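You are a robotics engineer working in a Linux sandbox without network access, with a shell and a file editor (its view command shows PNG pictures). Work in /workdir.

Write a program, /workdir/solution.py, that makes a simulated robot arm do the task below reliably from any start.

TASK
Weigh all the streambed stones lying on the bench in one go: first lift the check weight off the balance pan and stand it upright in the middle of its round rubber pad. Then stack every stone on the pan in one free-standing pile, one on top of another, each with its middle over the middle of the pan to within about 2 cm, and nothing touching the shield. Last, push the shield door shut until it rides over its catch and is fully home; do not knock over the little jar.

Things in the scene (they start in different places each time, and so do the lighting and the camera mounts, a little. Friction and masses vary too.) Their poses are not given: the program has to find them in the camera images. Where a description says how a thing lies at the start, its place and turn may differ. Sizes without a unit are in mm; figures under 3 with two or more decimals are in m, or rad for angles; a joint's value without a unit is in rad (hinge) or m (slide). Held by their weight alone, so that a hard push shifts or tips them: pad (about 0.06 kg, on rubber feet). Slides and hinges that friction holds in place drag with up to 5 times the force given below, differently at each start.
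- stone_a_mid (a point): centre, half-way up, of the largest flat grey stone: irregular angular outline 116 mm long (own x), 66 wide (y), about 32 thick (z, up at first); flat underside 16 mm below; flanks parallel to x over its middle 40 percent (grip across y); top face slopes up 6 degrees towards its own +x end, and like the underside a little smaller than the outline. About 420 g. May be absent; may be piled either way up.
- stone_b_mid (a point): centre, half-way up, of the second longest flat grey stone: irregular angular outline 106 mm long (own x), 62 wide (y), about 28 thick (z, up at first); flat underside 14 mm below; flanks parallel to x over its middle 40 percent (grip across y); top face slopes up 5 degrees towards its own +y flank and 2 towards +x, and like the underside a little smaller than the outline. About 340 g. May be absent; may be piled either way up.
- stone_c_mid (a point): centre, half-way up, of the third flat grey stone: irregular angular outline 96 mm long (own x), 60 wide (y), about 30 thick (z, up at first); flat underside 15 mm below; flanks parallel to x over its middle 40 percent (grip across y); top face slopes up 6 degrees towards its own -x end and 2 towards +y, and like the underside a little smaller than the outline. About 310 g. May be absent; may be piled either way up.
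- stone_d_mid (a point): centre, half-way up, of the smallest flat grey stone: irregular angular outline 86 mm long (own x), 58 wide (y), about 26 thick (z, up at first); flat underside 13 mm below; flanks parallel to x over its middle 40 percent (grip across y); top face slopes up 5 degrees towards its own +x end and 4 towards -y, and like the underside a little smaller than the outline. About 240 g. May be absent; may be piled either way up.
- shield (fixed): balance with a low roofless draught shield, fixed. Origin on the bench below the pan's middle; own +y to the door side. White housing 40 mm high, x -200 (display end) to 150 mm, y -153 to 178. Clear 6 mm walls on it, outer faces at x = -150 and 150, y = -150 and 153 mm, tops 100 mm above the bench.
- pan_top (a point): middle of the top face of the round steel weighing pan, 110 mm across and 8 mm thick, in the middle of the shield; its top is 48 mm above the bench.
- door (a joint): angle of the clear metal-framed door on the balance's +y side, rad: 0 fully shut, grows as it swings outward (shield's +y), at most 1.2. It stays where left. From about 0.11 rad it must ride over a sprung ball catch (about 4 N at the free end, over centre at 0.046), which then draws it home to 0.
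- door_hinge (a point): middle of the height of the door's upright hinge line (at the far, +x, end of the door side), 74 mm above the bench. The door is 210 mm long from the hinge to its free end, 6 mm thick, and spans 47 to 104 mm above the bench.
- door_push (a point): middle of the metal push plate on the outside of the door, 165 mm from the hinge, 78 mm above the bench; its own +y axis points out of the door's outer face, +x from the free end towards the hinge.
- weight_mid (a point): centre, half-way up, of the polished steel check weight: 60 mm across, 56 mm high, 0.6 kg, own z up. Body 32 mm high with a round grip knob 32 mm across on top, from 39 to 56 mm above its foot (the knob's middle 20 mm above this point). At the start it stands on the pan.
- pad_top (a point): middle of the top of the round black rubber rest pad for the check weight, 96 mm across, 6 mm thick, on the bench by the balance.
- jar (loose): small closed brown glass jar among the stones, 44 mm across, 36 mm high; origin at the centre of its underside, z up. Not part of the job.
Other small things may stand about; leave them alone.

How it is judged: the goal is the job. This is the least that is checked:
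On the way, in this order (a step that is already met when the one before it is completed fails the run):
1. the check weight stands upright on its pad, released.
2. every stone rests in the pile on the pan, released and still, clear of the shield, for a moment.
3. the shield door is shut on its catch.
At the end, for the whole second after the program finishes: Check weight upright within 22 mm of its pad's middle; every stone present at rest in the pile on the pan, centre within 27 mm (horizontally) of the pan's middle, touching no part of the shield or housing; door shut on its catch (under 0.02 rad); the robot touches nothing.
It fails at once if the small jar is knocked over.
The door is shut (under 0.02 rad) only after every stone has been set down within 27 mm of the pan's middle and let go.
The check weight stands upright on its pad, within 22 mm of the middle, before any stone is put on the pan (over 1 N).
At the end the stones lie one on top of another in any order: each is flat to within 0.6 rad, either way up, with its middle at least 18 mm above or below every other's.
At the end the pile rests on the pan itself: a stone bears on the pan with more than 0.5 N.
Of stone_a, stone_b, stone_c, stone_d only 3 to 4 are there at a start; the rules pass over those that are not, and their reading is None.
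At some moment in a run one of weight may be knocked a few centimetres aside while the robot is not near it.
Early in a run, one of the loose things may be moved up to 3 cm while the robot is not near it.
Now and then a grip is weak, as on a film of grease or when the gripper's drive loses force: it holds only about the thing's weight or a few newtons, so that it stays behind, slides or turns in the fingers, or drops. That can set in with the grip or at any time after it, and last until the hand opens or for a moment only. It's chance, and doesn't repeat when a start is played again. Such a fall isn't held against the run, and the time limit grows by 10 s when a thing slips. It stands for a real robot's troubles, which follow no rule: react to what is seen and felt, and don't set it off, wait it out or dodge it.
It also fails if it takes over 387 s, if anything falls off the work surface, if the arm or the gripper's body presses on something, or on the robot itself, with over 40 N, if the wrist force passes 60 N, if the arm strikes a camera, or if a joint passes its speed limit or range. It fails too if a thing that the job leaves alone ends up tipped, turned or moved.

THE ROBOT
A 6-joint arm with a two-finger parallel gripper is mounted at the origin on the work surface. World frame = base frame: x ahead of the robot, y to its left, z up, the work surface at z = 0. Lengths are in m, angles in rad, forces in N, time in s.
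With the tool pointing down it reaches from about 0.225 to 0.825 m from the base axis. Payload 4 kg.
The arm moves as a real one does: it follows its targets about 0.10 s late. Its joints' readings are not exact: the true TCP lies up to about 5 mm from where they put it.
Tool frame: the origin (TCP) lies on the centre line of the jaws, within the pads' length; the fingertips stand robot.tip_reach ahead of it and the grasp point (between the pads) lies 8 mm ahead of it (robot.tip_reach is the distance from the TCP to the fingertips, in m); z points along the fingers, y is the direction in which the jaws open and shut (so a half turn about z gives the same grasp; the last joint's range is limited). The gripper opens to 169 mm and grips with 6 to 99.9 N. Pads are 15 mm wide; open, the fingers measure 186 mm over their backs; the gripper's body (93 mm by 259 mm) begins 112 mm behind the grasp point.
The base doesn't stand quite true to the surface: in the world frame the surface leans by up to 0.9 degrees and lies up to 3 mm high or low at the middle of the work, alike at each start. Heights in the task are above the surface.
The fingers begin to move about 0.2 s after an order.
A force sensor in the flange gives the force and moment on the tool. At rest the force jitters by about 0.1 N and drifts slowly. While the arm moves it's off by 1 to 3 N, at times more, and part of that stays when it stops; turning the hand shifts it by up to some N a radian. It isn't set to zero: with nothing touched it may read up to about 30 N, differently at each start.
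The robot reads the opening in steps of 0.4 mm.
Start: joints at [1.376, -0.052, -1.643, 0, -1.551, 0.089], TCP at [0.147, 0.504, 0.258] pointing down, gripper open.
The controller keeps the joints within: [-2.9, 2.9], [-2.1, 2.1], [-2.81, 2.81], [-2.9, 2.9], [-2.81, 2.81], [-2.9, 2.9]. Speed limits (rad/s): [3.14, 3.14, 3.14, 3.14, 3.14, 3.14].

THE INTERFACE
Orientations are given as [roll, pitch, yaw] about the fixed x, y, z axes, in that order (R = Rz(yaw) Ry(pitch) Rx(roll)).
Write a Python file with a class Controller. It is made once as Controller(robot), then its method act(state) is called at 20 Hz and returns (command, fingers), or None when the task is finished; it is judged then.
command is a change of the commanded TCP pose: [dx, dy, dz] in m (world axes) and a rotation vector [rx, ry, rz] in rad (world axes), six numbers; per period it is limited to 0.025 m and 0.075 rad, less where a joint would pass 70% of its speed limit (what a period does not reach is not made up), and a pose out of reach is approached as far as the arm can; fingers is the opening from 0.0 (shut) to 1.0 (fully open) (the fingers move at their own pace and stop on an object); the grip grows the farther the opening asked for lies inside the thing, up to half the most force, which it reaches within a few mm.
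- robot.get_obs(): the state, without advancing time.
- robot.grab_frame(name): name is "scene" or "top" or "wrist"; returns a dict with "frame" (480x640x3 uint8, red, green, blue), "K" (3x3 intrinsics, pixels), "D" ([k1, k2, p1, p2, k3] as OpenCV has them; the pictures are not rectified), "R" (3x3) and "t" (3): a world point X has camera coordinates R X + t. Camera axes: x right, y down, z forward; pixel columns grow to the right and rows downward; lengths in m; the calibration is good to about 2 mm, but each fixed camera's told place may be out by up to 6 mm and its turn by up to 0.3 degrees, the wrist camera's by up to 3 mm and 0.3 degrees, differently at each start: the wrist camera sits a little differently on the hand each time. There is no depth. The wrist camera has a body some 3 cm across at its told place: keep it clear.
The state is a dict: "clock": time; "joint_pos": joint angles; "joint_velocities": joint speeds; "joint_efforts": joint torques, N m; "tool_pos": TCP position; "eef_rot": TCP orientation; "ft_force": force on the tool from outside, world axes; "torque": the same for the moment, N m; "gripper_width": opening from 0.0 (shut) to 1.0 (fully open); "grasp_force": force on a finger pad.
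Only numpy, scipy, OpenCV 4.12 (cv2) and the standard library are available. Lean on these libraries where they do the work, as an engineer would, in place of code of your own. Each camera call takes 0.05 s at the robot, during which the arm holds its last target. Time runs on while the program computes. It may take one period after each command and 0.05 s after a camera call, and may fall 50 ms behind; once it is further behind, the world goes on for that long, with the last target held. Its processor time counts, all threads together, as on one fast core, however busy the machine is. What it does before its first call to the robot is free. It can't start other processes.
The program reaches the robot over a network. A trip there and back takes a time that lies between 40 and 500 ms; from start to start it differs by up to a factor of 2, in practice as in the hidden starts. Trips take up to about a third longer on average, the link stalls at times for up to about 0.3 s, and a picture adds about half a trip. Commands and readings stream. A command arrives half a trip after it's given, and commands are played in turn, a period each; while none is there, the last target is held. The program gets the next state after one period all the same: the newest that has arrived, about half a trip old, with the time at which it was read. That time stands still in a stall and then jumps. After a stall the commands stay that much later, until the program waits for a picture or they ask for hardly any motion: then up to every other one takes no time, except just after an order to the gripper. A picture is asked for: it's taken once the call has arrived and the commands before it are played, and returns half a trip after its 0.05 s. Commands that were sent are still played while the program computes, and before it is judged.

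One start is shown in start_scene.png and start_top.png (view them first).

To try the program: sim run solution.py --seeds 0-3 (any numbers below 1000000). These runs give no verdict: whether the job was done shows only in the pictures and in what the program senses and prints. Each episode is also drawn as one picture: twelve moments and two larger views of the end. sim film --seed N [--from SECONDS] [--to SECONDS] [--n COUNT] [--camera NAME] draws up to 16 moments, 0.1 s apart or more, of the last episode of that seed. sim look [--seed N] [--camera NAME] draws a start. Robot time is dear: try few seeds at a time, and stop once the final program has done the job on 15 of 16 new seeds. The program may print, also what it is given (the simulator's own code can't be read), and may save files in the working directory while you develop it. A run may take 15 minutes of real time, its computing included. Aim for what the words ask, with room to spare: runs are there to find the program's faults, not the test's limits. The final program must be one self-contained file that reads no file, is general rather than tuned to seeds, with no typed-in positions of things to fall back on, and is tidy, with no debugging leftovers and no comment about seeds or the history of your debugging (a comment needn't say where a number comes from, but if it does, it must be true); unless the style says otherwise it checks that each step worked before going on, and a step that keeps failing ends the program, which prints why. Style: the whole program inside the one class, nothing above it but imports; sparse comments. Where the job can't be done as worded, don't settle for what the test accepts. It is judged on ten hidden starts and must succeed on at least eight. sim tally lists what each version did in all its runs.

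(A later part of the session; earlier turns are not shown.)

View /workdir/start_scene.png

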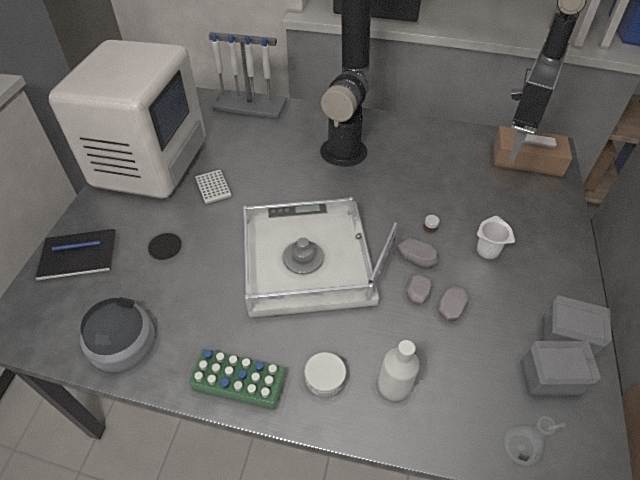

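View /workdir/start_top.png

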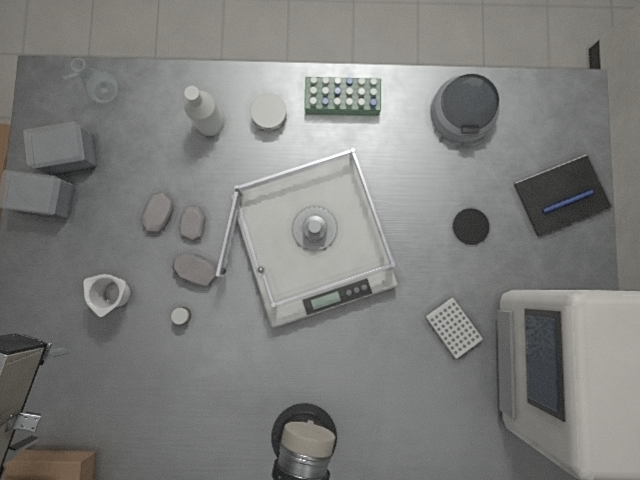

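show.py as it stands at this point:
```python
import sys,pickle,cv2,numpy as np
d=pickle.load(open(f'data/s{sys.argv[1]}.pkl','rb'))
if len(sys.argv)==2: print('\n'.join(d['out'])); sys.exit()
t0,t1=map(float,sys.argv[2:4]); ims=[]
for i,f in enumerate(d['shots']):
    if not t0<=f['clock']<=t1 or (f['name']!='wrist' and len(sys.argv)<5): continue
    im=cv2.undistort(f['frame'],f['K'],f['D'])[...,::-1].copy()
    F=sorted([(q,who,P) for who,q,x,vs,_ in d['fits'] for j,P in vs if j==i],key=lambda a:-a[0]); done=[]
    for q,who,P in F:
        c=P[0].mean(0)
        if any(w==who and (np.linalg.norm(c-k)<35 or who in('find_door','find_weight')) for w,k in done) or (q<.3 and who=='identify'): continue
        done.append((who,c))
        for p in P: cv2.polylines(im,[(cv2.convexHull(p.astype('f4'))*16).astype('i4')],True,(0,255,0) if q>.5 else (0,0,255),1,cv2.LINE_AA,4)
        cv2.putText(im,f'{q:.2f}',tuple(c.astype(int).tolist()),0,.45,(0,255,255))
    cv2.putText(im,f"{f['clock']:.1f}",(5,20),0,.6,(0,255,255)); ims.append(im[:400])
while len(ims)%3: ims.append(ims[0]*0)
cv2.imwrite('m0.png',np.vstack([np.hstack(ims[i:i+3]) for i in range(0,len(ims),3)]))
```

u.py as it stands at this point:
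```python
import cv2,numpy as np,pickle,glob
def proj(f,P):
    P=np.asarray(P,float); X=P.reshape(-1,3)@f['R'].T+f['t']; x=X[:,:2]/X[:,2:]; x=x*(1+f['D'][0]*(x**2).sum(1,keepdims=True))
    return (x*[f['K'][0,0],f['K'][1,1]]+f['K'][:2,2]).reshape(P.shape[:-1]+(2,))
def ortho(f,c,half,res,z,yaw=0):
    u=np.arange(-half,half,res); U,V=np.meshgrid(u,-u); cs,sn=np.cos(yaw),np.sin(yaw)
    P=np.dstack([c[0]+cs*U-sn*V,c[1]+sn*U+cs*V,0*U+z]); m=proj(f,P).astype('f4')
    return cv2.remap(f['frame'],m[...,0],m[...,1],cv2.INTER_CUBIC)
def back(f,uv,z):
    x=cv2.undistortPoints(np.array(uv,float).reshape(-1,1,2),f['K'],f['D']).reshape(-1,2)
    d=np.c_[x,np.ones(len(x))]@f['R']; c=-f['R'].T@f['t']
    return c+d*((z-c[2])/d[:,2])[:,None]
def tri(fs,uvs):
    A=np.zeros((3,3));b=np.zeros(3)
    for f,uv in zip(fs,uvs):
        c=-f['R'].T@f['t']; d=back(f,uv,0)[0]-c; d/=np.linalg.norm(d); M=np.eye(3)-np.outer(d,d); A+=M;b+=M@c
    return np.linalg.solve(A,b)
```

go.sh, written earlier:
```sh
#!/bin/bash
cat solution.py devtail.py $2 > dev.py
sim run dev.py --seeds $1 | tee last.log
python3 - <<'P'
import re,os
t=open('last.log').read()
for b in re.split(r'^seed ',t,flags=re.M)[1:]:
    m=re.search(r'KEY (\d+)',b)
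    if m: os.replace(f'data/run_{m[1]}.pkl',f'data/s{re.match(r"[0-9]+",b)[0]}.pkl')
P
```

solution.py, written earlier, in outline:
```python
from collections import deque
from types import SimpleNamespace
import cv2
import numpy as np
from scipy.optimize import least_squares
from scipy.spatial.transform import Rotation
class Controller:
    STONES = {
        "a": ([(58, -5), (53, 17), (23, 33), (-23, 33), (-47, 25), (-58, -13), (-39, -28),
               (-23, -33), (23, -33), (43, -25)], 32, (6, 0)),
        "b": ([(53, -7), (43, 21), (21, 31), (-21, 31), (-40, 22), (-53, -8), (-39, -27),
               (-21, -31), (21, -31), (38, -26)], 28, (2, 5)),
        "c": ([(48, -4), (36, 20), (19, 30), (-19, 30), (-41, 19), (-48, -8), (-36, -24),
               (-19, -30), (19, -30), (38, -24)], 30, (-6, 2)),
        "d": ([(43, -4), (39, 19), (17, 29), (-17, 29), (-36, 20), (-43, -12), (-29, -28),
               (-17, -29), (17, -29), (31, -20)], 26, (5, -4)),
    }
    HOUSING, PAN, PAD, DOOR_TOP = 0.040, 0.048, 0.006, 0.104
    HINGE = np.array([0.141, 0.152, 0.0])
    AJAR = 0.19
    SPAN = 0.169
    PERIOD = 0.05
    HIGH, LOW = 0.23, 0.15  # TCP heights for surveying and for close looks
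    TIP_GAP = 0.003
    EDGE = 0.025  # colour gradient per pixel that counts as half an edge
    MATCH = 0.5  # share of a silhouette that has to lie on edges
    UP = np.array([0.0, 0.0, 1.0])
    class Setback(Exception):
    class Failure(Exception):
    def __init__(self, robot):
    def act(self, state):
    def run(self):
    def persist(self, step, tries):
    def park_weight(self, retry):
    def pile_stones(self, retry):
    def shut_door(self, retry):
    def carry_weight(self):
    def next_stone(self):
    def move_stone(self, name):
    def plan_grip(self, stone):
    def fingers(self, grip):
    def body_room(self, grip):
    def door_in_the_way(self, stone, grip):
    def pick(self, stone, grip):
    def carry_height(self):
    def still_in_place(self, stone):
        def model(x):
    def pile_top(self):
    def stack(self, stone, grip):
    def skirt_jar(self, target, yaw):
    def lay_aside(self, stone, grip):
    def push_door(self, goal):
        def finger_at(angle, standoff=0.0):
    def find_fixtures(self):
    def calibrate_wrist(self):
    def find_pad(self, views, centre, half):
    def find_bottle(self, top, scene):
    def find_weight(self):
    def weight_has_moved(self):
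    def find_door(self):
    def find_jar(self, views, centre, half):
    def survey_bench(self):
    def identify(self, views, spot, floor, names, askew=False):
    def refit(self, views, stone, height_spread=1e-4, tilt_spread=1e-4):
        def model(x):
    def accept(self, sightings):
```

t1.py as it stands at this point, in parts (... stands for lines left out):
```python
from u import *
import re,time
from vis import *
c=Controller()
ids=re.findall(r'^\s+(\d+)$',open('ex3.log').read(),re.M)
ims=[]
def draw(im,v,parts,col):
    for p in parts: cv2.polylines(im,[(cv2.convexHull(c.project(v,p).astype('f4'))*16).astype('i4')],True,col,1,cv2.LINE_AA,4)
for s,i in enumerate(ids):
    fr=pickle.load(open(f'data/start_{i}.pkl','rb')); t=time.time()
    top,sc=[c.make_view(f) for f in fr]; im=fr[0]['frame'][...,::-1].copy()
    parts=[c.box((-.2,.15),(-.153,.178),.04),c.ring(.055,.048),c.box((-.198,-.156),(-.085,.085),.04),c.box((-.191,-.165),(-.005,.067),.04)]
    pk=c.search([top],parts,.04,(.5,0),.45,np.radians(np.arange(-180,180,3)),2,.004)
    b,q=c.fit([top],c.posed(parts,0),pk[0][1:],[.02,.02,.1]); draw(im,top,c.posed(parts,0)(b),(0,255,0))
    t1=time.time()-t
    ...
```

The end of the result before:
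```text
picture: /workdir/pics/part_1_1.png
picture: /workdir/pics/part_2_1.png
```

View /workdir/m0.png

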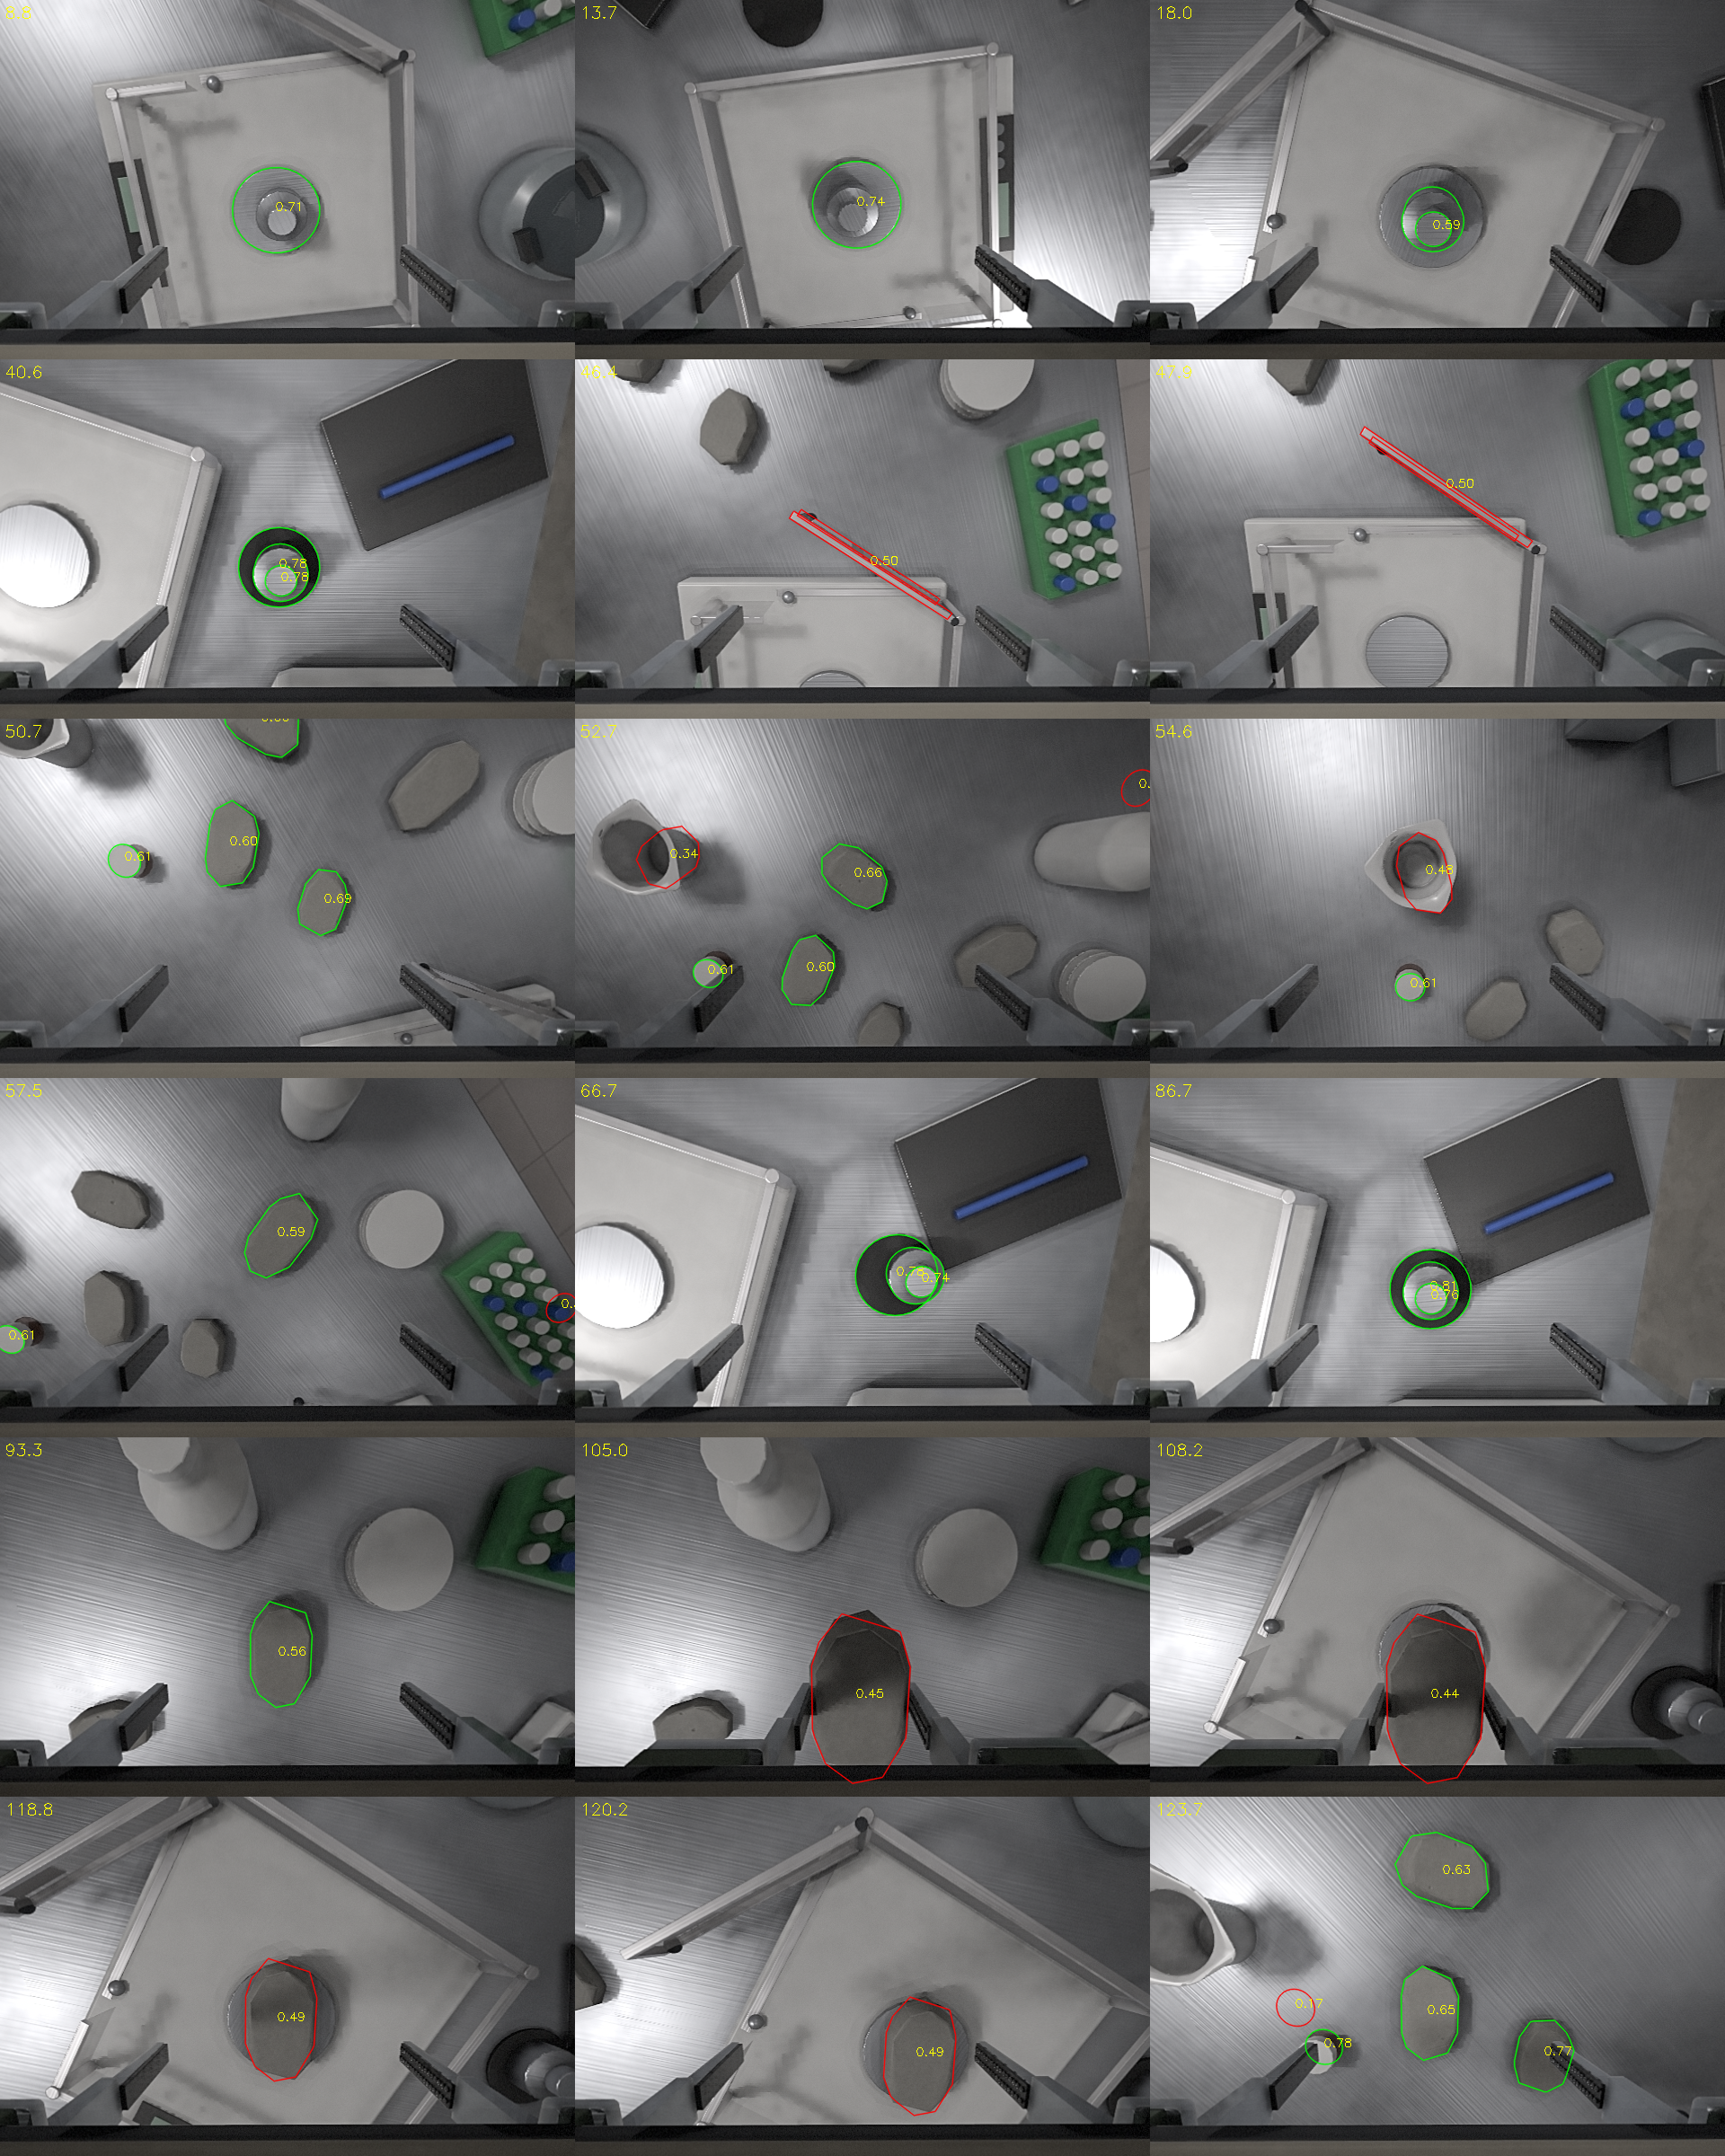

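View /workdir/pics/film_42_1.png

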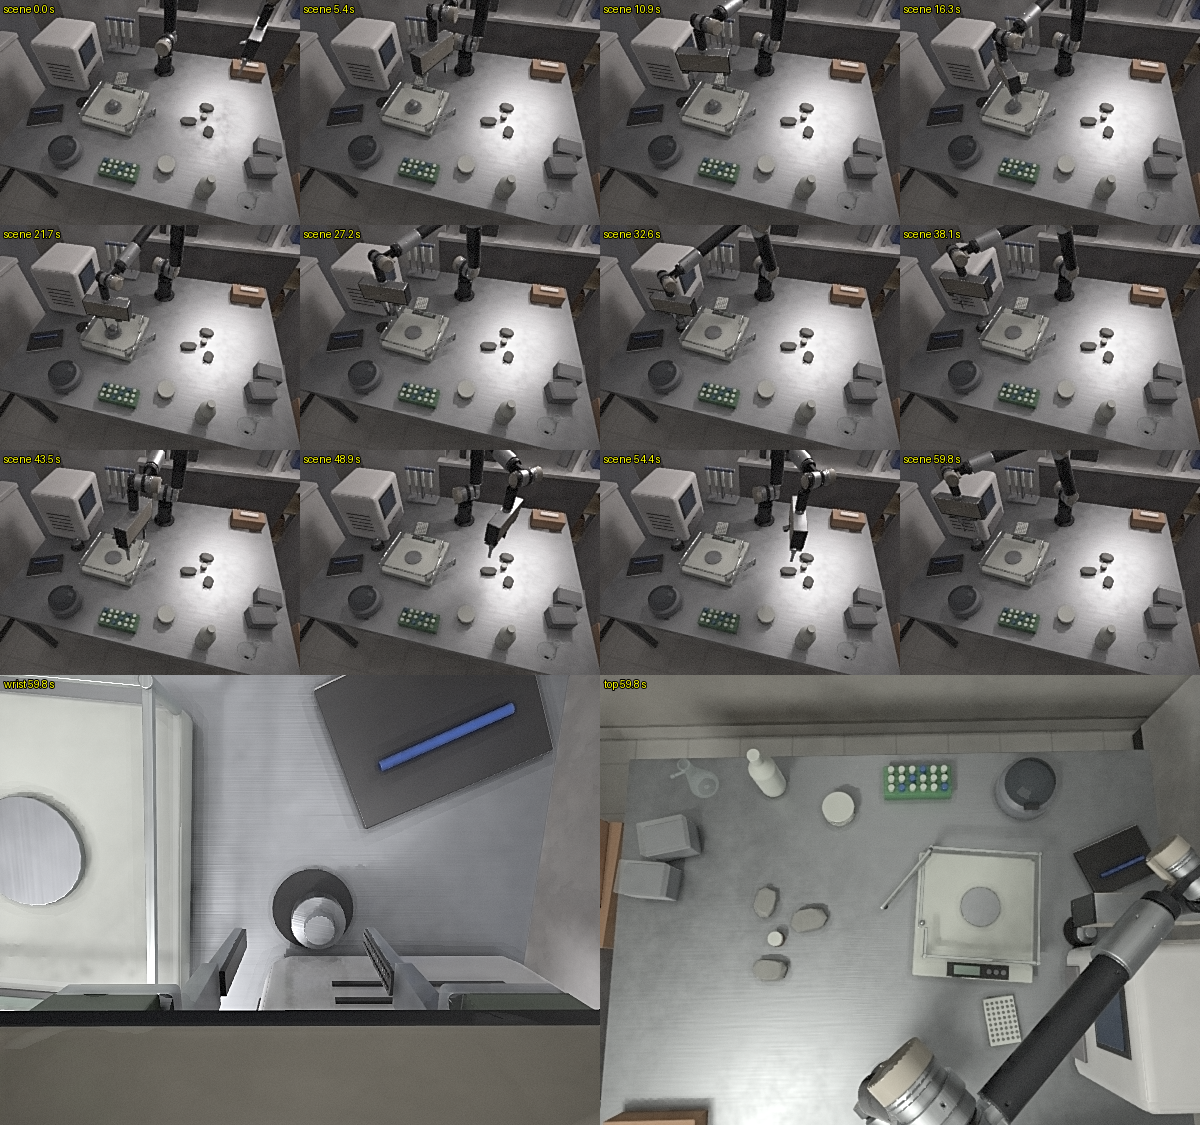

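```bash
cd /workdir; cat > lookonly.py <<'E'
def _run(s):
    yield from s.pause(0.8); s.adopt_pose()
    yield from s.find_fixtures()
    yield from s.find_weight()
    yield from s.survey_bench()
    for n in sorted(s.loose):
        yield from s.travel(s.loose[n].pos,s.LOW,s.plan_grip(s.loose[n]).yaw)
        try: t=yield from s.inspect(n); g=s.plan_grip(t); s.say('STONE',t.name,t.pos,g.room,g.by_ends,s.door_in_the_way(t,g))
        except Exception as e: s.say('ERR',repr(e))
Controller.run=_run
E
time ./go.sh 31,15,27,28 lookonly.py || true; for s in 31 15 27 28; do echo == $s; python3 show.py $s | grep -v calibrate; done
cat > t3.py <<'E'
from u import *
import re
from solution import Controller
ids=re.findall(r'^\s+(\d+)$',open('ex3.log').read(),re.M)
o=[]
for i in ids:
    fr=pickle.load(open(f'data/start_{i}.pkl','rb'))
    class R: grab_frame=lambda s,n:fr[n=='scene']
    c=Controller(R()); o.append(c.find_pad([c.snapshot('top')],(.4,0),.65)[:2])
o=np.array(o); print(o[np.argsort(o[:,0])].round(3).tolist(), np.hypot(*o.T).max())
E
python3 t3.py
```

```text
seed 31: ran (36.63 s, 3.02 s of it while the program computed)
  peaks (forces smoothed over 0.04 s; joint_speed as a share of its limit): {'wrist_N': 2.41, 'joint_speed': 0.4}
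  printed:
    Done.
    KEY 114837337
      34.6 END pile [] door 0.6244611532308534 w [0.0664 0.2756 0.042 ]
seed 15: ran (44.35 s, 3.77 s of it while the program computed)
  peaks (forces smoothed over 0.04 s; joint_speed as a share of its limit): {'wrist_N': 4.51, 'joint_speed': 0.42}
  printed:
    Done.
    KEY 113919704
      42.2 END pile [] door 0.618016996598874 w [0.084  0.2782 0.042 ]
seed 27: ran (46.99 s, 3.85 s of it while the program computed)
  peaks (forces smoothed over 0.04 s; joint_speed as a share of its limit): {'wrist_N': 6.52, 'joint_speed': 0.41}
  printed:
    Done.
    KEY 110822372
      44.9 END pile [] door 0.6719156421568586 w [0.0875 0.4791 0.042 ]
seed 28: ran (43.48 s, 4.02 s of it while the program computed)
  peaks (forces smoothed over 0.04 s; joint_speed as a share of its limit): {'wrist_N': 2.47, 'joint_speed': 0.41}
  printed:
    Done.
    KEY 107542839
      41.5 END pile [] door 0.4066446798504361 w [0.1032 0.3245 0.042 ]
seed 15 drawn, picture: /workdir/pics/film_46_15.png
seed 27 drawn, picture: /workdir/pics/film_46_27.png
seed 28 drawn, picture: /workdir/pics/film_46_28.png
seed 31 drawn, picture: /workdir/pics/film_46_31.png
4 run
== 31
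   0.7 find_fixtures [ 0.5675 -0.1286  0.025 ] 0.71
  13.4 find_fixtures [ 0.5688 -0.1292  0.0246] 0.65
  13.4 find_fixtures [ 0.5542 -0.1361  0.0248] 0.63
  13.4 find_bottle [0.7986 0.3341 0.    ] [0.55, 0.28, 0.26, 0.26, 0.25, 0.22]
  13.4 find_fixtures (array([ 0.5617, -0.13  ,  0.0196]), {'top': array([-0.0072, -0.0008,  0.    ]), 'scene': array([0.0075, 0.0061, 0.    ]), 'wrist': array([-0.0013, -0.0042, -0.    ])}) [0.71, 0.65, 0.63]
  17.5 find_weight (array([ 0.5529, -0.118 ,  0.0427]), array([ 0.4865, -0.3936,  0.0007])) [0.51, 0.28, 0.26, 0.25, 0.24, 0.21]
  24.0 find_door 0.6244611532308534 [0.46, 0.37, 0.32, 0.31, 0.31, 0.31]
  28.6   id 1 [0.4283 0.1205 0.0097] ['c-0.18:0.55', 'b-0.17:0.52', 'c+2.92:0.49']
  28.6   id 2 [0.5578 0.3132 0.0097] ['c+0.75:0.62', 'd+0.82:0.58', 'd-2.28:0.53']
  28.6   id 1 [0.4416 0.4241 0.0087] ['b-1.04:0.55', 'b+2.07:0.52', 'a+1.96:0.48']
  28.6 find_jar [0.318  0.3017 0.    ] [0.72, 0.46, 0.3, 0.22]
  28.6 survey_bench ['b', 'c'] 
  31.9   id 1 [0.4438 0.4198 0.0107] ['a-1.00:0.57', 'a+2.12:0.52', 'b+2.22:0.41']
  31.9   id 1 [0.5649 0.3183 0.0097] ['c-2.39:0.29', 'c+0.78:0.27']
  31.9 STONE a [0.4438 0.4198 0.0107] 0.012 False False
  34.6   id 1 [0.5559 0.3111 0.0077] ['d+0.74:0.69', 'd-2.42:0.51', 'c+0.72:0.41']
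  34.6   id 1 [0.439  0.4188 0.0107] ['a+1.64:0.37', 'a-1.45:0.35']
  34.6 STONE d [0.5559 0.3111 0.0077] 0.012 False False
  34.6 END pile [] door 0.6244611532308534 w [0.0664 0.2756 0.042 ]
== 15
   0.7 find_fixtures [ 0.5296 -0.0373  0.0171] 0.67
  13.1 find_fixtures [ 0.5297 -0.0375  0.012 ] 0.71
  13.1 find_fixtures [ 0.5276 -0.0365  0.0159] 0.69
  13.1 find_bottle [0.8135 0.3639 0.    ] [0.48, 0.3, 0.27, 0.26, 0.25, 0.24]
  13.1 find_fixtures (array([ 0.5291, -0.0391,  0.01  ]), {'top': array([-0.0006, -0.0017,  0.    ]), 'scene': array([ 0.0016, -0.0026,  0.    ]), 'wrist': array([0.0007, 0.0015, 0.    ])}) [0.71, 0.69, 0.67]
  17.1 find_weight (array([ 0.526 , -0.0391,  0.0439]), array([ 0.4419, -0.3174,  0.0019])) [0.55, 0.26, 0.25, 0.23, 0.21, 0.18]
  23.6 find_door 0.618016996598874 [0.48, 0.45, 0.35, 0.31, 0.3, 0.29]
  30.9   id 2 [0.5203 0.4323 0.0099] ['b+2.52:0.69', 'b-0.60:0.50', 'c-0.65:0.45']
  30.9   id 1 [0.6138 0.3124 0.0109] ['c+1.39:0.70', 'b+1.40:0.54', 'b-1.74:0.47']
  30.9   id 1 [ 0.8558 -0.0164  0.0089] ['d+1.90:0.38', 'b+1.93:0.35', 'a-1.24:0.34']
  30.9   id 1 [0.7826 0.1038 0.0109] ['c+0.11:0.27', 'd-3.06:0.26', 'd+0.08:0.20']
  30.9   id 1 [0.3416 0.467  0.0109] ['c-1.44:0.42', 'b+1.92:0.42', 'd-1.45:0.38']
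  30.9   id 1 [0.514  0.2688 0.0119] ['a-1.51:0.68', 'a+1.65:0.57', 'b-1.40:0.52']
  30.9 find_jar [0.3789 0.3219 0.    ] [0.75, 0.3]
  30.9 survey_bench ['a', 'b', 'c'] 
  34.7   id 1 [0.5143 0.2683 0.0119] ['a-1.50:0.69', 'a+1.63:0.58', 'c-1.58:0.39']
  34.7   id 1 [0.6129 0.3147 0.0109] ['c+1.35:0.49', 'c-1.78:0.37']
  34.7 find_jar [0.3794 0.3221 0.    ] [0.79, 0.15, 0.11, 0.11]
  34.7 STONE a [0.5143 0.2683 0.0119] 0.012 False True
  38.5   id 1 [0.5196 0.4329 0.0099] ['b+2.54:0.63', 'd+2.55:0.47', 'b-0.62:0.42']
  38.5   id 1 [0.6146 0.3127 0.0109] ['c+1.39:0.67', 'c-1.78:0.33']
  38.5 STONE b [0.5196 0.4329 0.0099] 0.012 False False
  42.2   id 1 [0.6134 0.3127 0.0109] ['c+1.39:0.64', 'a+1.49:0.53', 'b-1.67:0.50']
  42.2   id 1 [0.5137 0.2869 0.0119] ['a-1.44:0.49', 'a+1.72:0.49']
  42.2   id 1 [0.5188 0.4337 0.0098] ['b+2.53:0.63', 'b-0.63:0.38']
  42.2 STONE c [0.6134 0.3127 0.0109] 0.012 False False
  42.2 END pile [] door 0.618016996598874 w [0.084  0.2782 0.042 ]
== 27
   0.7 find_fixtures [ 0.5685 -0.0491  0.2147] 0.66
  13.3 find_fixtures [ 0.5698 -0.0477  0.2223] 0.73
  13.3 find_fixtures [ 0.5677 -0.0411  0.2242] 0.59
  13.3 find_bottle [0.824  0.3198 0.    ] [0.64, 0.25, 0.24, 0.24, 0.22, 0.21]
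  13.3 find_fixtures (array([ 0.564 , -0.044 ,  0.2187]), {'top': array([-0.0058,  0.0037,  0.    ]), 'scene': array([-0.0037, -0.003 ,  0.    ]), 'wrist': array([-0.0003, -0.0037, -0.    ])}) [0.73, 0.66, 0.59]
  17.3 find_weight (array([ 0.5577, -0.0501,  0.0419]), array([ 0.4702, -0.5292, -0.0001])) [0.45, 0.27, 0.24, 0.22, 0.18, 0.17]
  24.3 find_door 0.6719156421568586 [0.46, 0.4, 0.34, 0.34, 0.3, 0.3]
  34.0   id 2 [0.4442 0.22   0.007 ] ['d-2.96:0.59', 'd+0.20:0.57', 'c+0.23:0.56']
  34.0   id 2 [0.6469 0.3093 0.0099] ['a-1.40:0.70', 'a+1.75:0.59', 'b-1.47:0.48']
  34.0   id 2 [0.3467 0.4898 0.0089] ['c+0.87:0.41', 'd-2.32:0.38', 'd+0.89:0.32']
  34.0   id 2 [0.5777 0.2306 0.008 ] ['b+2.25:0.66', 'a+2.26:0.48', 'c+2.22:0.45']
  34.0   id 1 [0.2834 0.2964 0.0069] ['d-0.19:0.27', 'd+2.79:0.26', 'c+2.94:0.23']
  34.0   id 1 [0.4924 0.1734 0.0089] ['c+0.20:0.35', 'c-2.91:0.35', 'b-2.89:0.35']
  34.0 find_jar [0.305  0.2977 0.    ] [0.63, 0.32, 0.27]
  34.0 survey_bench ['a', 'b', 'd'] 
  37.5   id 1 [0.6461 0.3093 0.0099] ['a-1.40:0.80', 'a+1.74:0.66', 'c+1.61:0.43']
  37.5   id 1 [0.5769 0.2307 0.0079] ['b+2.22:0.61', 'b-0.94:0.35']
  37.5 STONE a [0.6461 0.3093 0.0099] 0.011074020835971794 False False
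  42.1   id 1 [0.5766 0.2314 0.0079] ['b+2.26:0.60', 'c-0.93:0.53', 'c+2.25:0.50']
  42.1   id 1 [0.4464 0.2172 0.0069] ['d-2.90:0.66', 'd-0.01:0.50']
  42.1   id 1 [0.6486 0.3069 0.0099] ['a-1.47:0.46', 'a+1.66:0.42']
  42.1 STONE b [0.5766 0.2314 0.0079] 0.008773827391604155 False True
  44.9   id 1 [0.4445 0.2194 0.0069] ['d-2.96:0.60', 'd+0.20:0.55', 'b+0.03:0.43']
  44.9   id 1 [0.5779 0.2297 0.008 ] ['b+2.26:0.76', 'b-0.85:0.33']
  44.9 STONE d [0.4445 0.2194 0.0069] 0.012 False True
  44.9 END pile [] door 0.6719156421568586 w [0.0875 0.4791 0.042 ]
== 28
   0.7 find_fixtures [ 0.5401 -0.1716  5.9815] 0.64
  13.0 find_fixtures [ 0.5405 -0.1723 -0.3056] 0.62
  13.0 find_fixtures [ 0.5439 -0.171  -0.3071] 0.54
  13.0 find_bottle [0.7949 0.3506 0.    ] [0.54, 0.3, 0.28, 0.26, 0.23, 0.21]
  13.0 find_fixtures (array([ 0.5423, -0.1748, -0.3061]), {'top': array([ 0.0018, -0.0025,  0.    ]), 'scene': array([-0.0016, -0.0037,  0.    ]), 'wrist': array([-0.0023,  0.    ,  0.    ])}) [0.64, 0.62, 0.54]
  16.9 find_weight (array([ 0.552 , -0.1773,  0.0429]), array([ 0.4488, -0.5017,  0.0009])) [0.64, 0.26, 0.24, 0.23, 0.17, 0.17]
  22.7 find_door 0.4066446798504361 [0.58, 0.57, 0.35, 0.32, 0.31, 0.31]
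  29.9   id 1 [0.5895 0.3521 0.0099] ['c+1.43:0.72', 'b+1.42:0.49', 'c-1.77:0.46']
  29.9   id 2 [0.4692 0.3517 0.0089] ['b-0.92:0.67', 'b+2.21:0.55', 'd-0.95:0.44']
  29.9   id 2 [0.532  0.4406 0.0079] ['d-3.06:0.68', 'd+0.05:0.51', 'c+0.13:0.44']
  29.9   id 1 [0.3473 0.4962 0.0099] ['c-2.05:0.42', 'b+1.05:0.40', 'd+1.11:0.39']
  29.9   id 1 [ 0.8593 -0.1276  0.0089] ['b+1.57:0.46', 'a-1.54:0.41', 'b-1.45:0.40']
  29.9   id 1 [0.3262 0.3634 0.0079] ['d-0.83:0.30', 'd+2.26:0.28', 'c+2.31:0.28']
  29.9 find_jar [0.3451 0.3533 0.    ] [0.53, 0.37, 0.32]
  29.9 survey_bench ['b', 'c', 'd'] 
  35.0   id 1 [0.4693 0.3499 0.0089] ['b-0.89:0.78', 'b+2.23:0.56', 'd-0.92:0.46']
  35.0   id 1 [0.5888 0.3512 0.0099] ['c+1.44:0.68', 'c-1.70:0.47']
  35.0   id 1 [0.5316 0.4371 0.0079] ['d-3.05:0.68', 'd-0.06:0.50']
  35.0 find_jar [0.3464 0.351  0.    ] [0.72, 0.24, 0.0, 0.0]
  35.0 STONE b [0.4693 0.3499 0.0089] 0.012 False False
  38.8   id 1 [0.5889 0.353  0.0099] ['c+1.44:0.72', 'c-1.68:0.47', 'd+1.43:0.45']
  38.8   id 1 [0.5318 0.4409 0.0079] ['d-3.06:0.77', 'd+0.10:0.48']
  38.8   id 1 [0.4704 0.3526 0.009 ] ['b-0.89:0.54', 'b+2.16:0.44']
  38.8 STONE c [0.5889 0.353  0.0099] 0.012 False False
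  41.5   id 1 [0.5321 0.4401 0.0079] ['d-3.07:0.74', 'c-3.08:0.52', 'd+0.06:0.50']
  41.5   id 1 [0.4708 0.3523 0.009 ] ['b-0.89:0.58', 'b+2.17:0.44']
  41.5   id 1 [0.589  0.3532 0.0099] ['c+1.46:0.73', 'c-1.69:0.46']
  41.5 STONE d [0.5321 0.4401 0.0079] 0.012 False False
  41.5 END pile [] door 0.4066446798504361 w [0.1032 0.3245 0.042 ]
[[0.419, -0.369], [0.431, -0.384], [0.433, -0.393], [0.442, -0.315], [0.444, -0.483], [0.447, -0.497], [0.451, -0.481], [0.452, -0.383], [0.452, -0.44], [0.452, -0.48], [0.454, -0.465], [0.463, -0.532], [0.465, -0.461], [0.467, -0.474], [0.472, -0.472], [0.473, -0.335], [0.475, -0.445], [0.475, -0.53], [0.475, -0.424], [0.479, -0.399], [0.48, -0.431], [0.485, -0.428], [0.492, -0.491], [0.493, -0.391], [0.499, -0.319], [0.51, -0.447], [0.511, -0.381], [0.512, -0.499], [0.517, -0.453], [0.521, -0.449], [0.537, -0.408], [0.56, -0.411], [0.565, -0.333], [0.577, -0.413], [0.58, -0.357], [0.581, -0.4]] 0.7151175330977413

real	0m41.479s
user	0m0.041s
sys	0m0.012s
```

```bash
cd /workdir; cat > z.py <<'E'
import pickle,cv2,numpy as np
T=[]
for s,ts in ((0,(93.3,123.7,152.8,182.3)),(31,(28.6,31.9,34.6)),(27,(42.1,44.9)),(15,(34.7,))):
    d=pickle.load(open(f'data/s{s}.pkl','rb'))
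    for t in ts:
        i=[k for k,f in enumerate(d['shots']) if abs(f['clock']-t)<.07 and f['name']=='wrist'][0]; f=d['shots'][i]
        q,P=max(((q,P[0]) for w,q,x,vs,_ in d['fits'] for j,P in vs if j==i and w=='identify' and np.linalg.norm(P[0].mean(0)-[305,230])<(70 if t!=28.6 else 120)),key=lambda a:a[0])
        c=P.mean(0).astype(int)-80; im=cv2.undistort(f['frame'],f['K'],f['D']).astype('f4')[c[1]:c[1]+160,c[0]:c[0]+160]
        l=np.log(cv2.GaussianBlur(im,(0,0),1.1)+10); ch=np.dstack([l[...,0]-l[...,2],l[...,1]-(l[...,0]+l[...,2])/2,0*l[...,0]]); ch=np.clip(128+(ch-np.median(ch,axis=(0,1)))*1200,0,255)
        a=np.clip((im[...,::-1]-im.mean())*3+128,0,255)
        a,ch=[cv2.resize(k.astype('u1'),None,fx=3,fy=3,interpolation=cv2.INTER_CUBIC) for k in (a,ch)]
        for p in cv2.convexHull(((P-c)*3+1).astype('i4'))[:,0]:
            for k in (a,ch): cv2.circle(k,tuple(p.tolist()),2,(0,0,255),-1)
        T+= [a,ch]
cv2.imwrite('m0.png',np.vstack([np.hstack(T[i:i+4]) for i in range(0,20,4)]))
E
python3 z.py
```

View /workdir/m0.png

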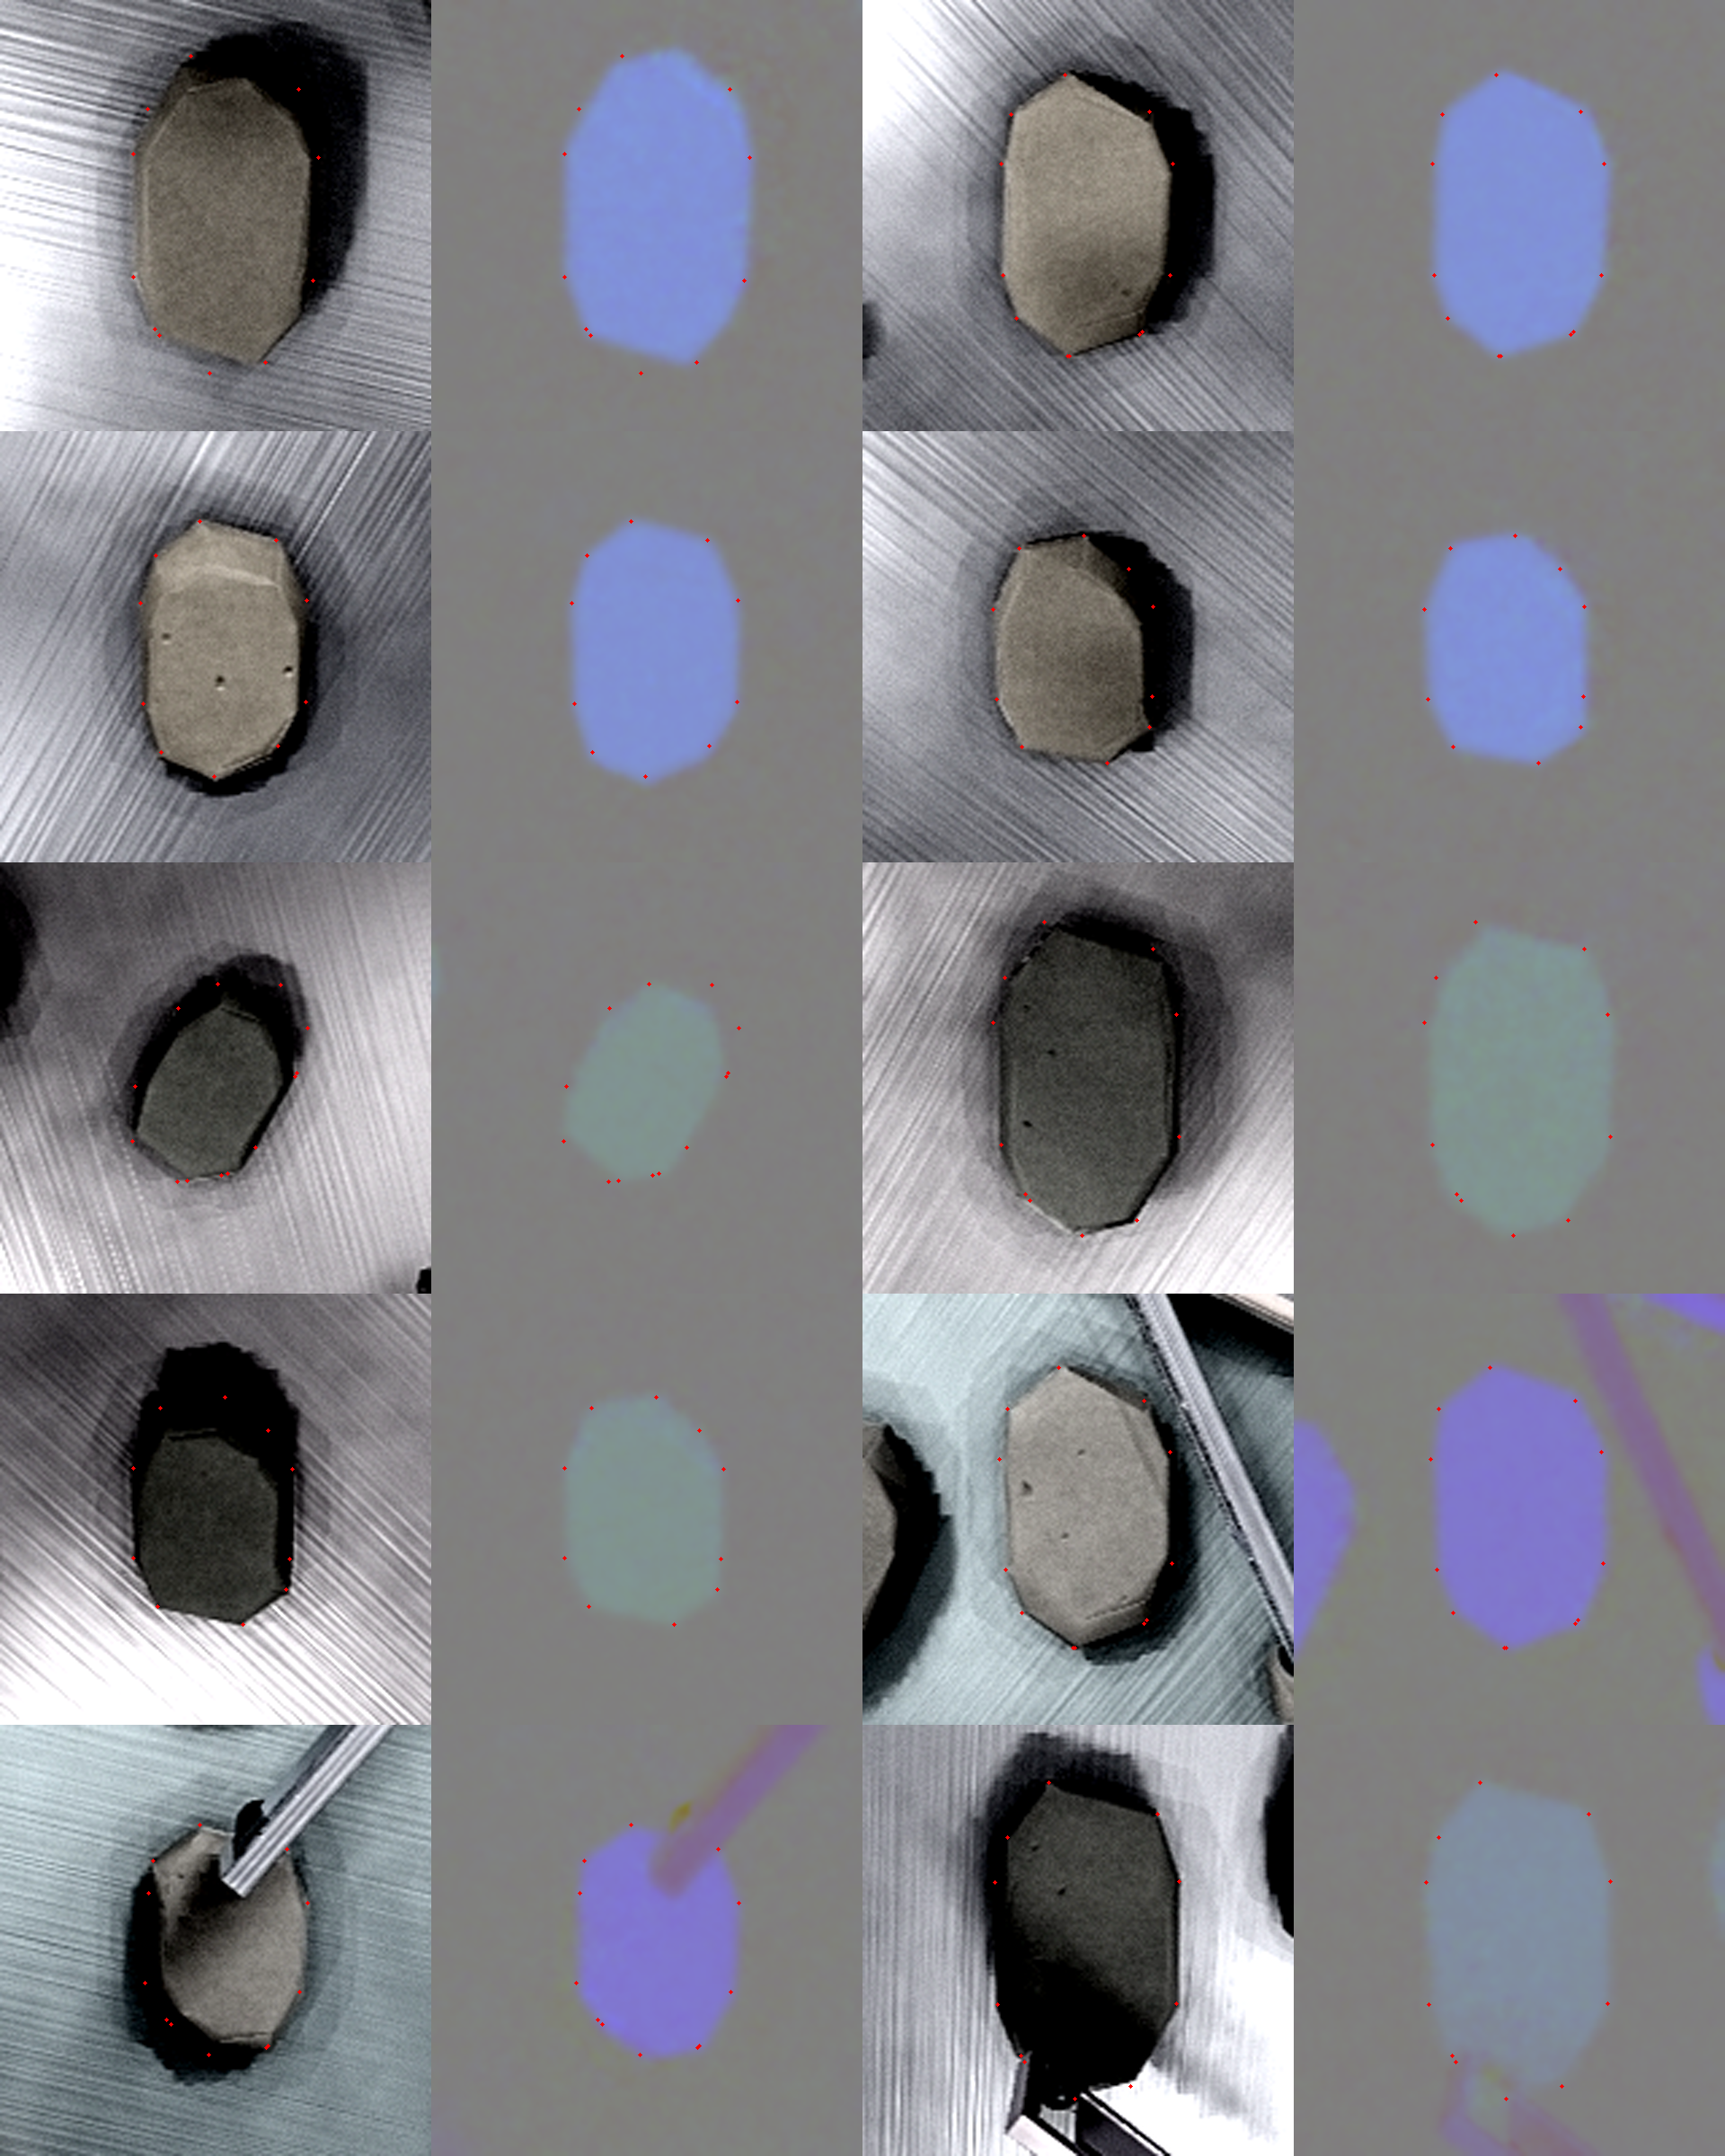

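```bash
cd /workdir; cat > bench.py <<'E'
from u import *
import sys
from solution import *
from multiprocessing import Pool
T={0:(-.003,dict(a=(.686,.198,.26),b=(.443,.271,-2.32),c=(.5515,.3686,-1.04),d=(.504,.1476,.72)),[(.35,.469)],(40,100)),
 31:(-.005,dict(a=(.4438,.4198,-1.0),d=(.556,.311,.74),b=(.4283,.1205,None)),[],(20,50)),
 15:(-.004,dict(a=(.514,.268,-1.5),b=(.52,.433,2.53),c=(.6135,.3125,1.39)),[(.3416,.467),(.7826,.104)],(20,50)),
 27:(-.006,dict(a=(.6465,.309,-1.4),b=(.577,.231,2.25),d=(.4445,.2194,-2.96)),[(.3467,.49),(.2834,.296),(.492,.173)],(20,50)),
 28:(-.005,dict(b=(.4693,.351,-.9),c=(.589,.353,1.44),d=(.532,.44,-3.06)),[(.347,.496),(.326,.363)],(20,50))}
def mk(c,f):
    class R: grab_frame=lambda s,n:f; tip_reach=.019
    c.robot=R(); c.pos,c.yaw,c.tilt=f['pos'],f['yaw'],f['tilt']; c.camera_shift=f['shift']; c.state=dict(gripper_width=f['w']/.169)
    c.settle=c.await_fingers=lambda:iter(())
    try: next(c.look())
    except StopIteration as e: return e.value
def cases():
    for s,(z,st,fa,(t0,t1)) in T.items():
        for f in pickle.load(open(f'lab/s{s}.pkl','rb'))['shots']:
            if f['name']=='wrist' and t0<f['clock']<t1:
                for n,p in list(st.items())+[(None,p) for p in fa]:
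                    q=proj(f,[p[0],p[1],0]); e=-f['R'].T@f['t']
                    if np.hypot(e[0]-p[0],e[1]-p[1])<.16 and 45<q[1]<270: yield s,f,z,n,p
def run(a):
    wl,wc,verbose=a; c=Controller(None); out=[]; fal=[]
    for s,f,z,n,p in cases():
        v=mk(c,f); v.colour=v.colour*np.float32([wl,wc/6,wc/6*1.5])
        r=c.identify([v],np.array(p[:2]),z,'abcd')
        if n is None: fal.append(max(t.score for t in r)); continue
        if p[2] is None:
            if verbose: print([(t.name,round(t.rot.as_euler('zyx')[0],2),round(t.score,2)) for t in r])
            continue
        ok=[t.name==n and abs(c.wrap(t.rot.as_euler('zyx')[0]-p[2]))<.3 for t in r]
        g=max([t.score for t,o in zip(r,ok) if o],default=0); b=max(t.score for t,o in zip(r,ok) if not o); out.append((g,g-b))
        if verbose and (g-b<.12 or g<.6): print(s,round(f['clock'],1),n,round(g,2),round(b,2))
    o=np.array(out); return a,len(o),np.percentile(o[:,0],[0,10,50]).round(2),np.percentile(o[:,1],[0,10,50]).round(2),np.sort(fal)[-3:].round(2)
if __name__=='__main__':
    for r in Pool(4).map(run,eval(sys.argv[1])): print(r)
E
mkdir -p lab; cp data/s{0,31,15,27,28}.pkl lab/; export OMP_NUM_THREADS=1; time python3 bench.py "[(1,6,0),(.3,6,0),(.3,12,0),(.15,12,0),(0,12,0),(.15,20,0),(0,6,0),(.1,8,1)]"
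cat > t4.py <<'E'
from u import *
import re
from solution import Controller
ids=re.findall(r'^\s+(\d+)$',open('ex3.log').read(),re.M); o=[]
for i in ids:
    fr=pickle.load(open(f'data/start_{i}.pkl','rb'))
    class R: grab_frame=lambda s,n:fr[n=='scene']
    c=Controller(R()); v=c.snapshot('top')
    p=c.search([v],[c.stone('b').shape],.02,(.52,.33),.22,np.radians(np.arange(0,180,12)),1)[0]
    a,b=[np.median(c.sample(v.colour,c.project(v,c.ring(r,.02)[None]+[p[1],p[2],0]))[0],axis=0) for r in (.015,.07)]
    o.append((a-b)[1:]/6)
print((np.array(o)*1000).round().astype(int).tolist())
E
python3 t4.py
```

```text
0 57.5 a 0.68 0.56
[('a', np.float64(3.12), np.float64(0.2)), ('a', np.float64(-0.14), np.float64(0.19)), ('b', np.float64(3.0), np.float64(0.44)), ('b', np.float64(-0.12), np.float64(0.61)), ('c', np.float64(2.99), np.float64(0.39)), ('c', np.float64(-0.16), np.float64(0.38)), ('d', np.float64(3.05), np.float64(0.15)), ('d', np.float64(-0.04), np.float64(0.21))]
[('a', np.float64(3.09), np.float64(0.26)), ('a', np.float64(-0.04), np.float64(0.25)), ('b', np.float64(2.96), np.float64(0.35)), ('b', np.float64(-0.16), np.float64(0.62)), ('c', np.float64(2.92), np.float64(0.35)), ('c', np.float64(-0.18), np.float64(0.24)), ('d', np.float64(2.99), np.float64(0.23)), ('d', np.float64(-0.13), np.float64(0.28))]
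31 28.6 a 0.57 0.45
31 31.9 a 0.56 0.44
15 22.0 a 0.57 0.5
15 23.6 a 0.43 0.47
15 28.8 b 0.58 0.39
15 34.7 a 0.58 0.49
15 34.7 b 0.53 0.36
15 34.7 c 0.6 0.32
15 38.5 b 0.55 0.37
15 38.5 c 0.57 0.33
15 42.2 b 0.58 0.33
27 22.6 a 0.55 0.52
27 24.3 b 0.59 0.43
27 24.3 d 0.57 0.42
27 42.1 a 0.54 0.42
28 35.0 c 0.58 0.41
28 38.8 b 0.53 0.43
((1, 6, 0), 48, array([0.47, 0.54, 0.67]), array([-0.09, -0.02,  0.13]), array([0.44, 0.45, 0.47]))
((0.3, 6, 0), 48, array([0.41, 0.51, 0.63]), array([-0.  ,  0.07,  0.19]), array([0.33, 0.35, 0.39]))
((0.3, 12, 0), 48, array([0.52, 0.6 , 0.7 ]), array([-0.01,  0.11,  0.22]), array([0.37, 0.38, 0.39]))
((0.15, 12, 0), 48, array([0.51, 0.61, 0.69]), array([-0.04,  0.08,  0.23]), array([0.36, 0.36, 0.64]))
((0, 12, 0), 48, array([0.47, 0.61, 0.69]), array([-0.11,  0.09,  0.22]), array([0.37, 0.37, 0.61]))
((0.15, 20, 0), 48, array([0.52, 0.63, 0.72]), array([-0.07,  0.09,  0.22]), array([0.44, 0.45, 0.62]))
((0, 6, 0), 48, array([0.37, 0.48, 0.59]), array([-0.08,  0.09,  0.2 ]), array([0.26, 0.27, 0.28]))
((0.1, 8, 1), 48, array([0.43, 0.55, 0.63]), array([-0.03,  0.11,  0.22]), array([0.31, 0.32, 0.32]))
[[64, 13], [53, 12], [40, -8], [44, 39], [73, 13], [70, 26], [54, 15], [43, 0], [102, 7], [54, 9], [71, 23], [40, 24], [56, 2], [49, -4], [64, 7], [24, 11], [67, -13], [59, -4], [56, 16], [30, -1], [66, 26], [68, 11], [76, 3], [43, 25], [61, 7], [58, 24], [47, 18], [56, -6], [64, 2], [90, 17], [39, -2], [11, 14], [31, -2], [50, 18], [51, 20], [42, -12]]

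real	0m18.186s
user	1m8.898s
sys	0m2.087s
```

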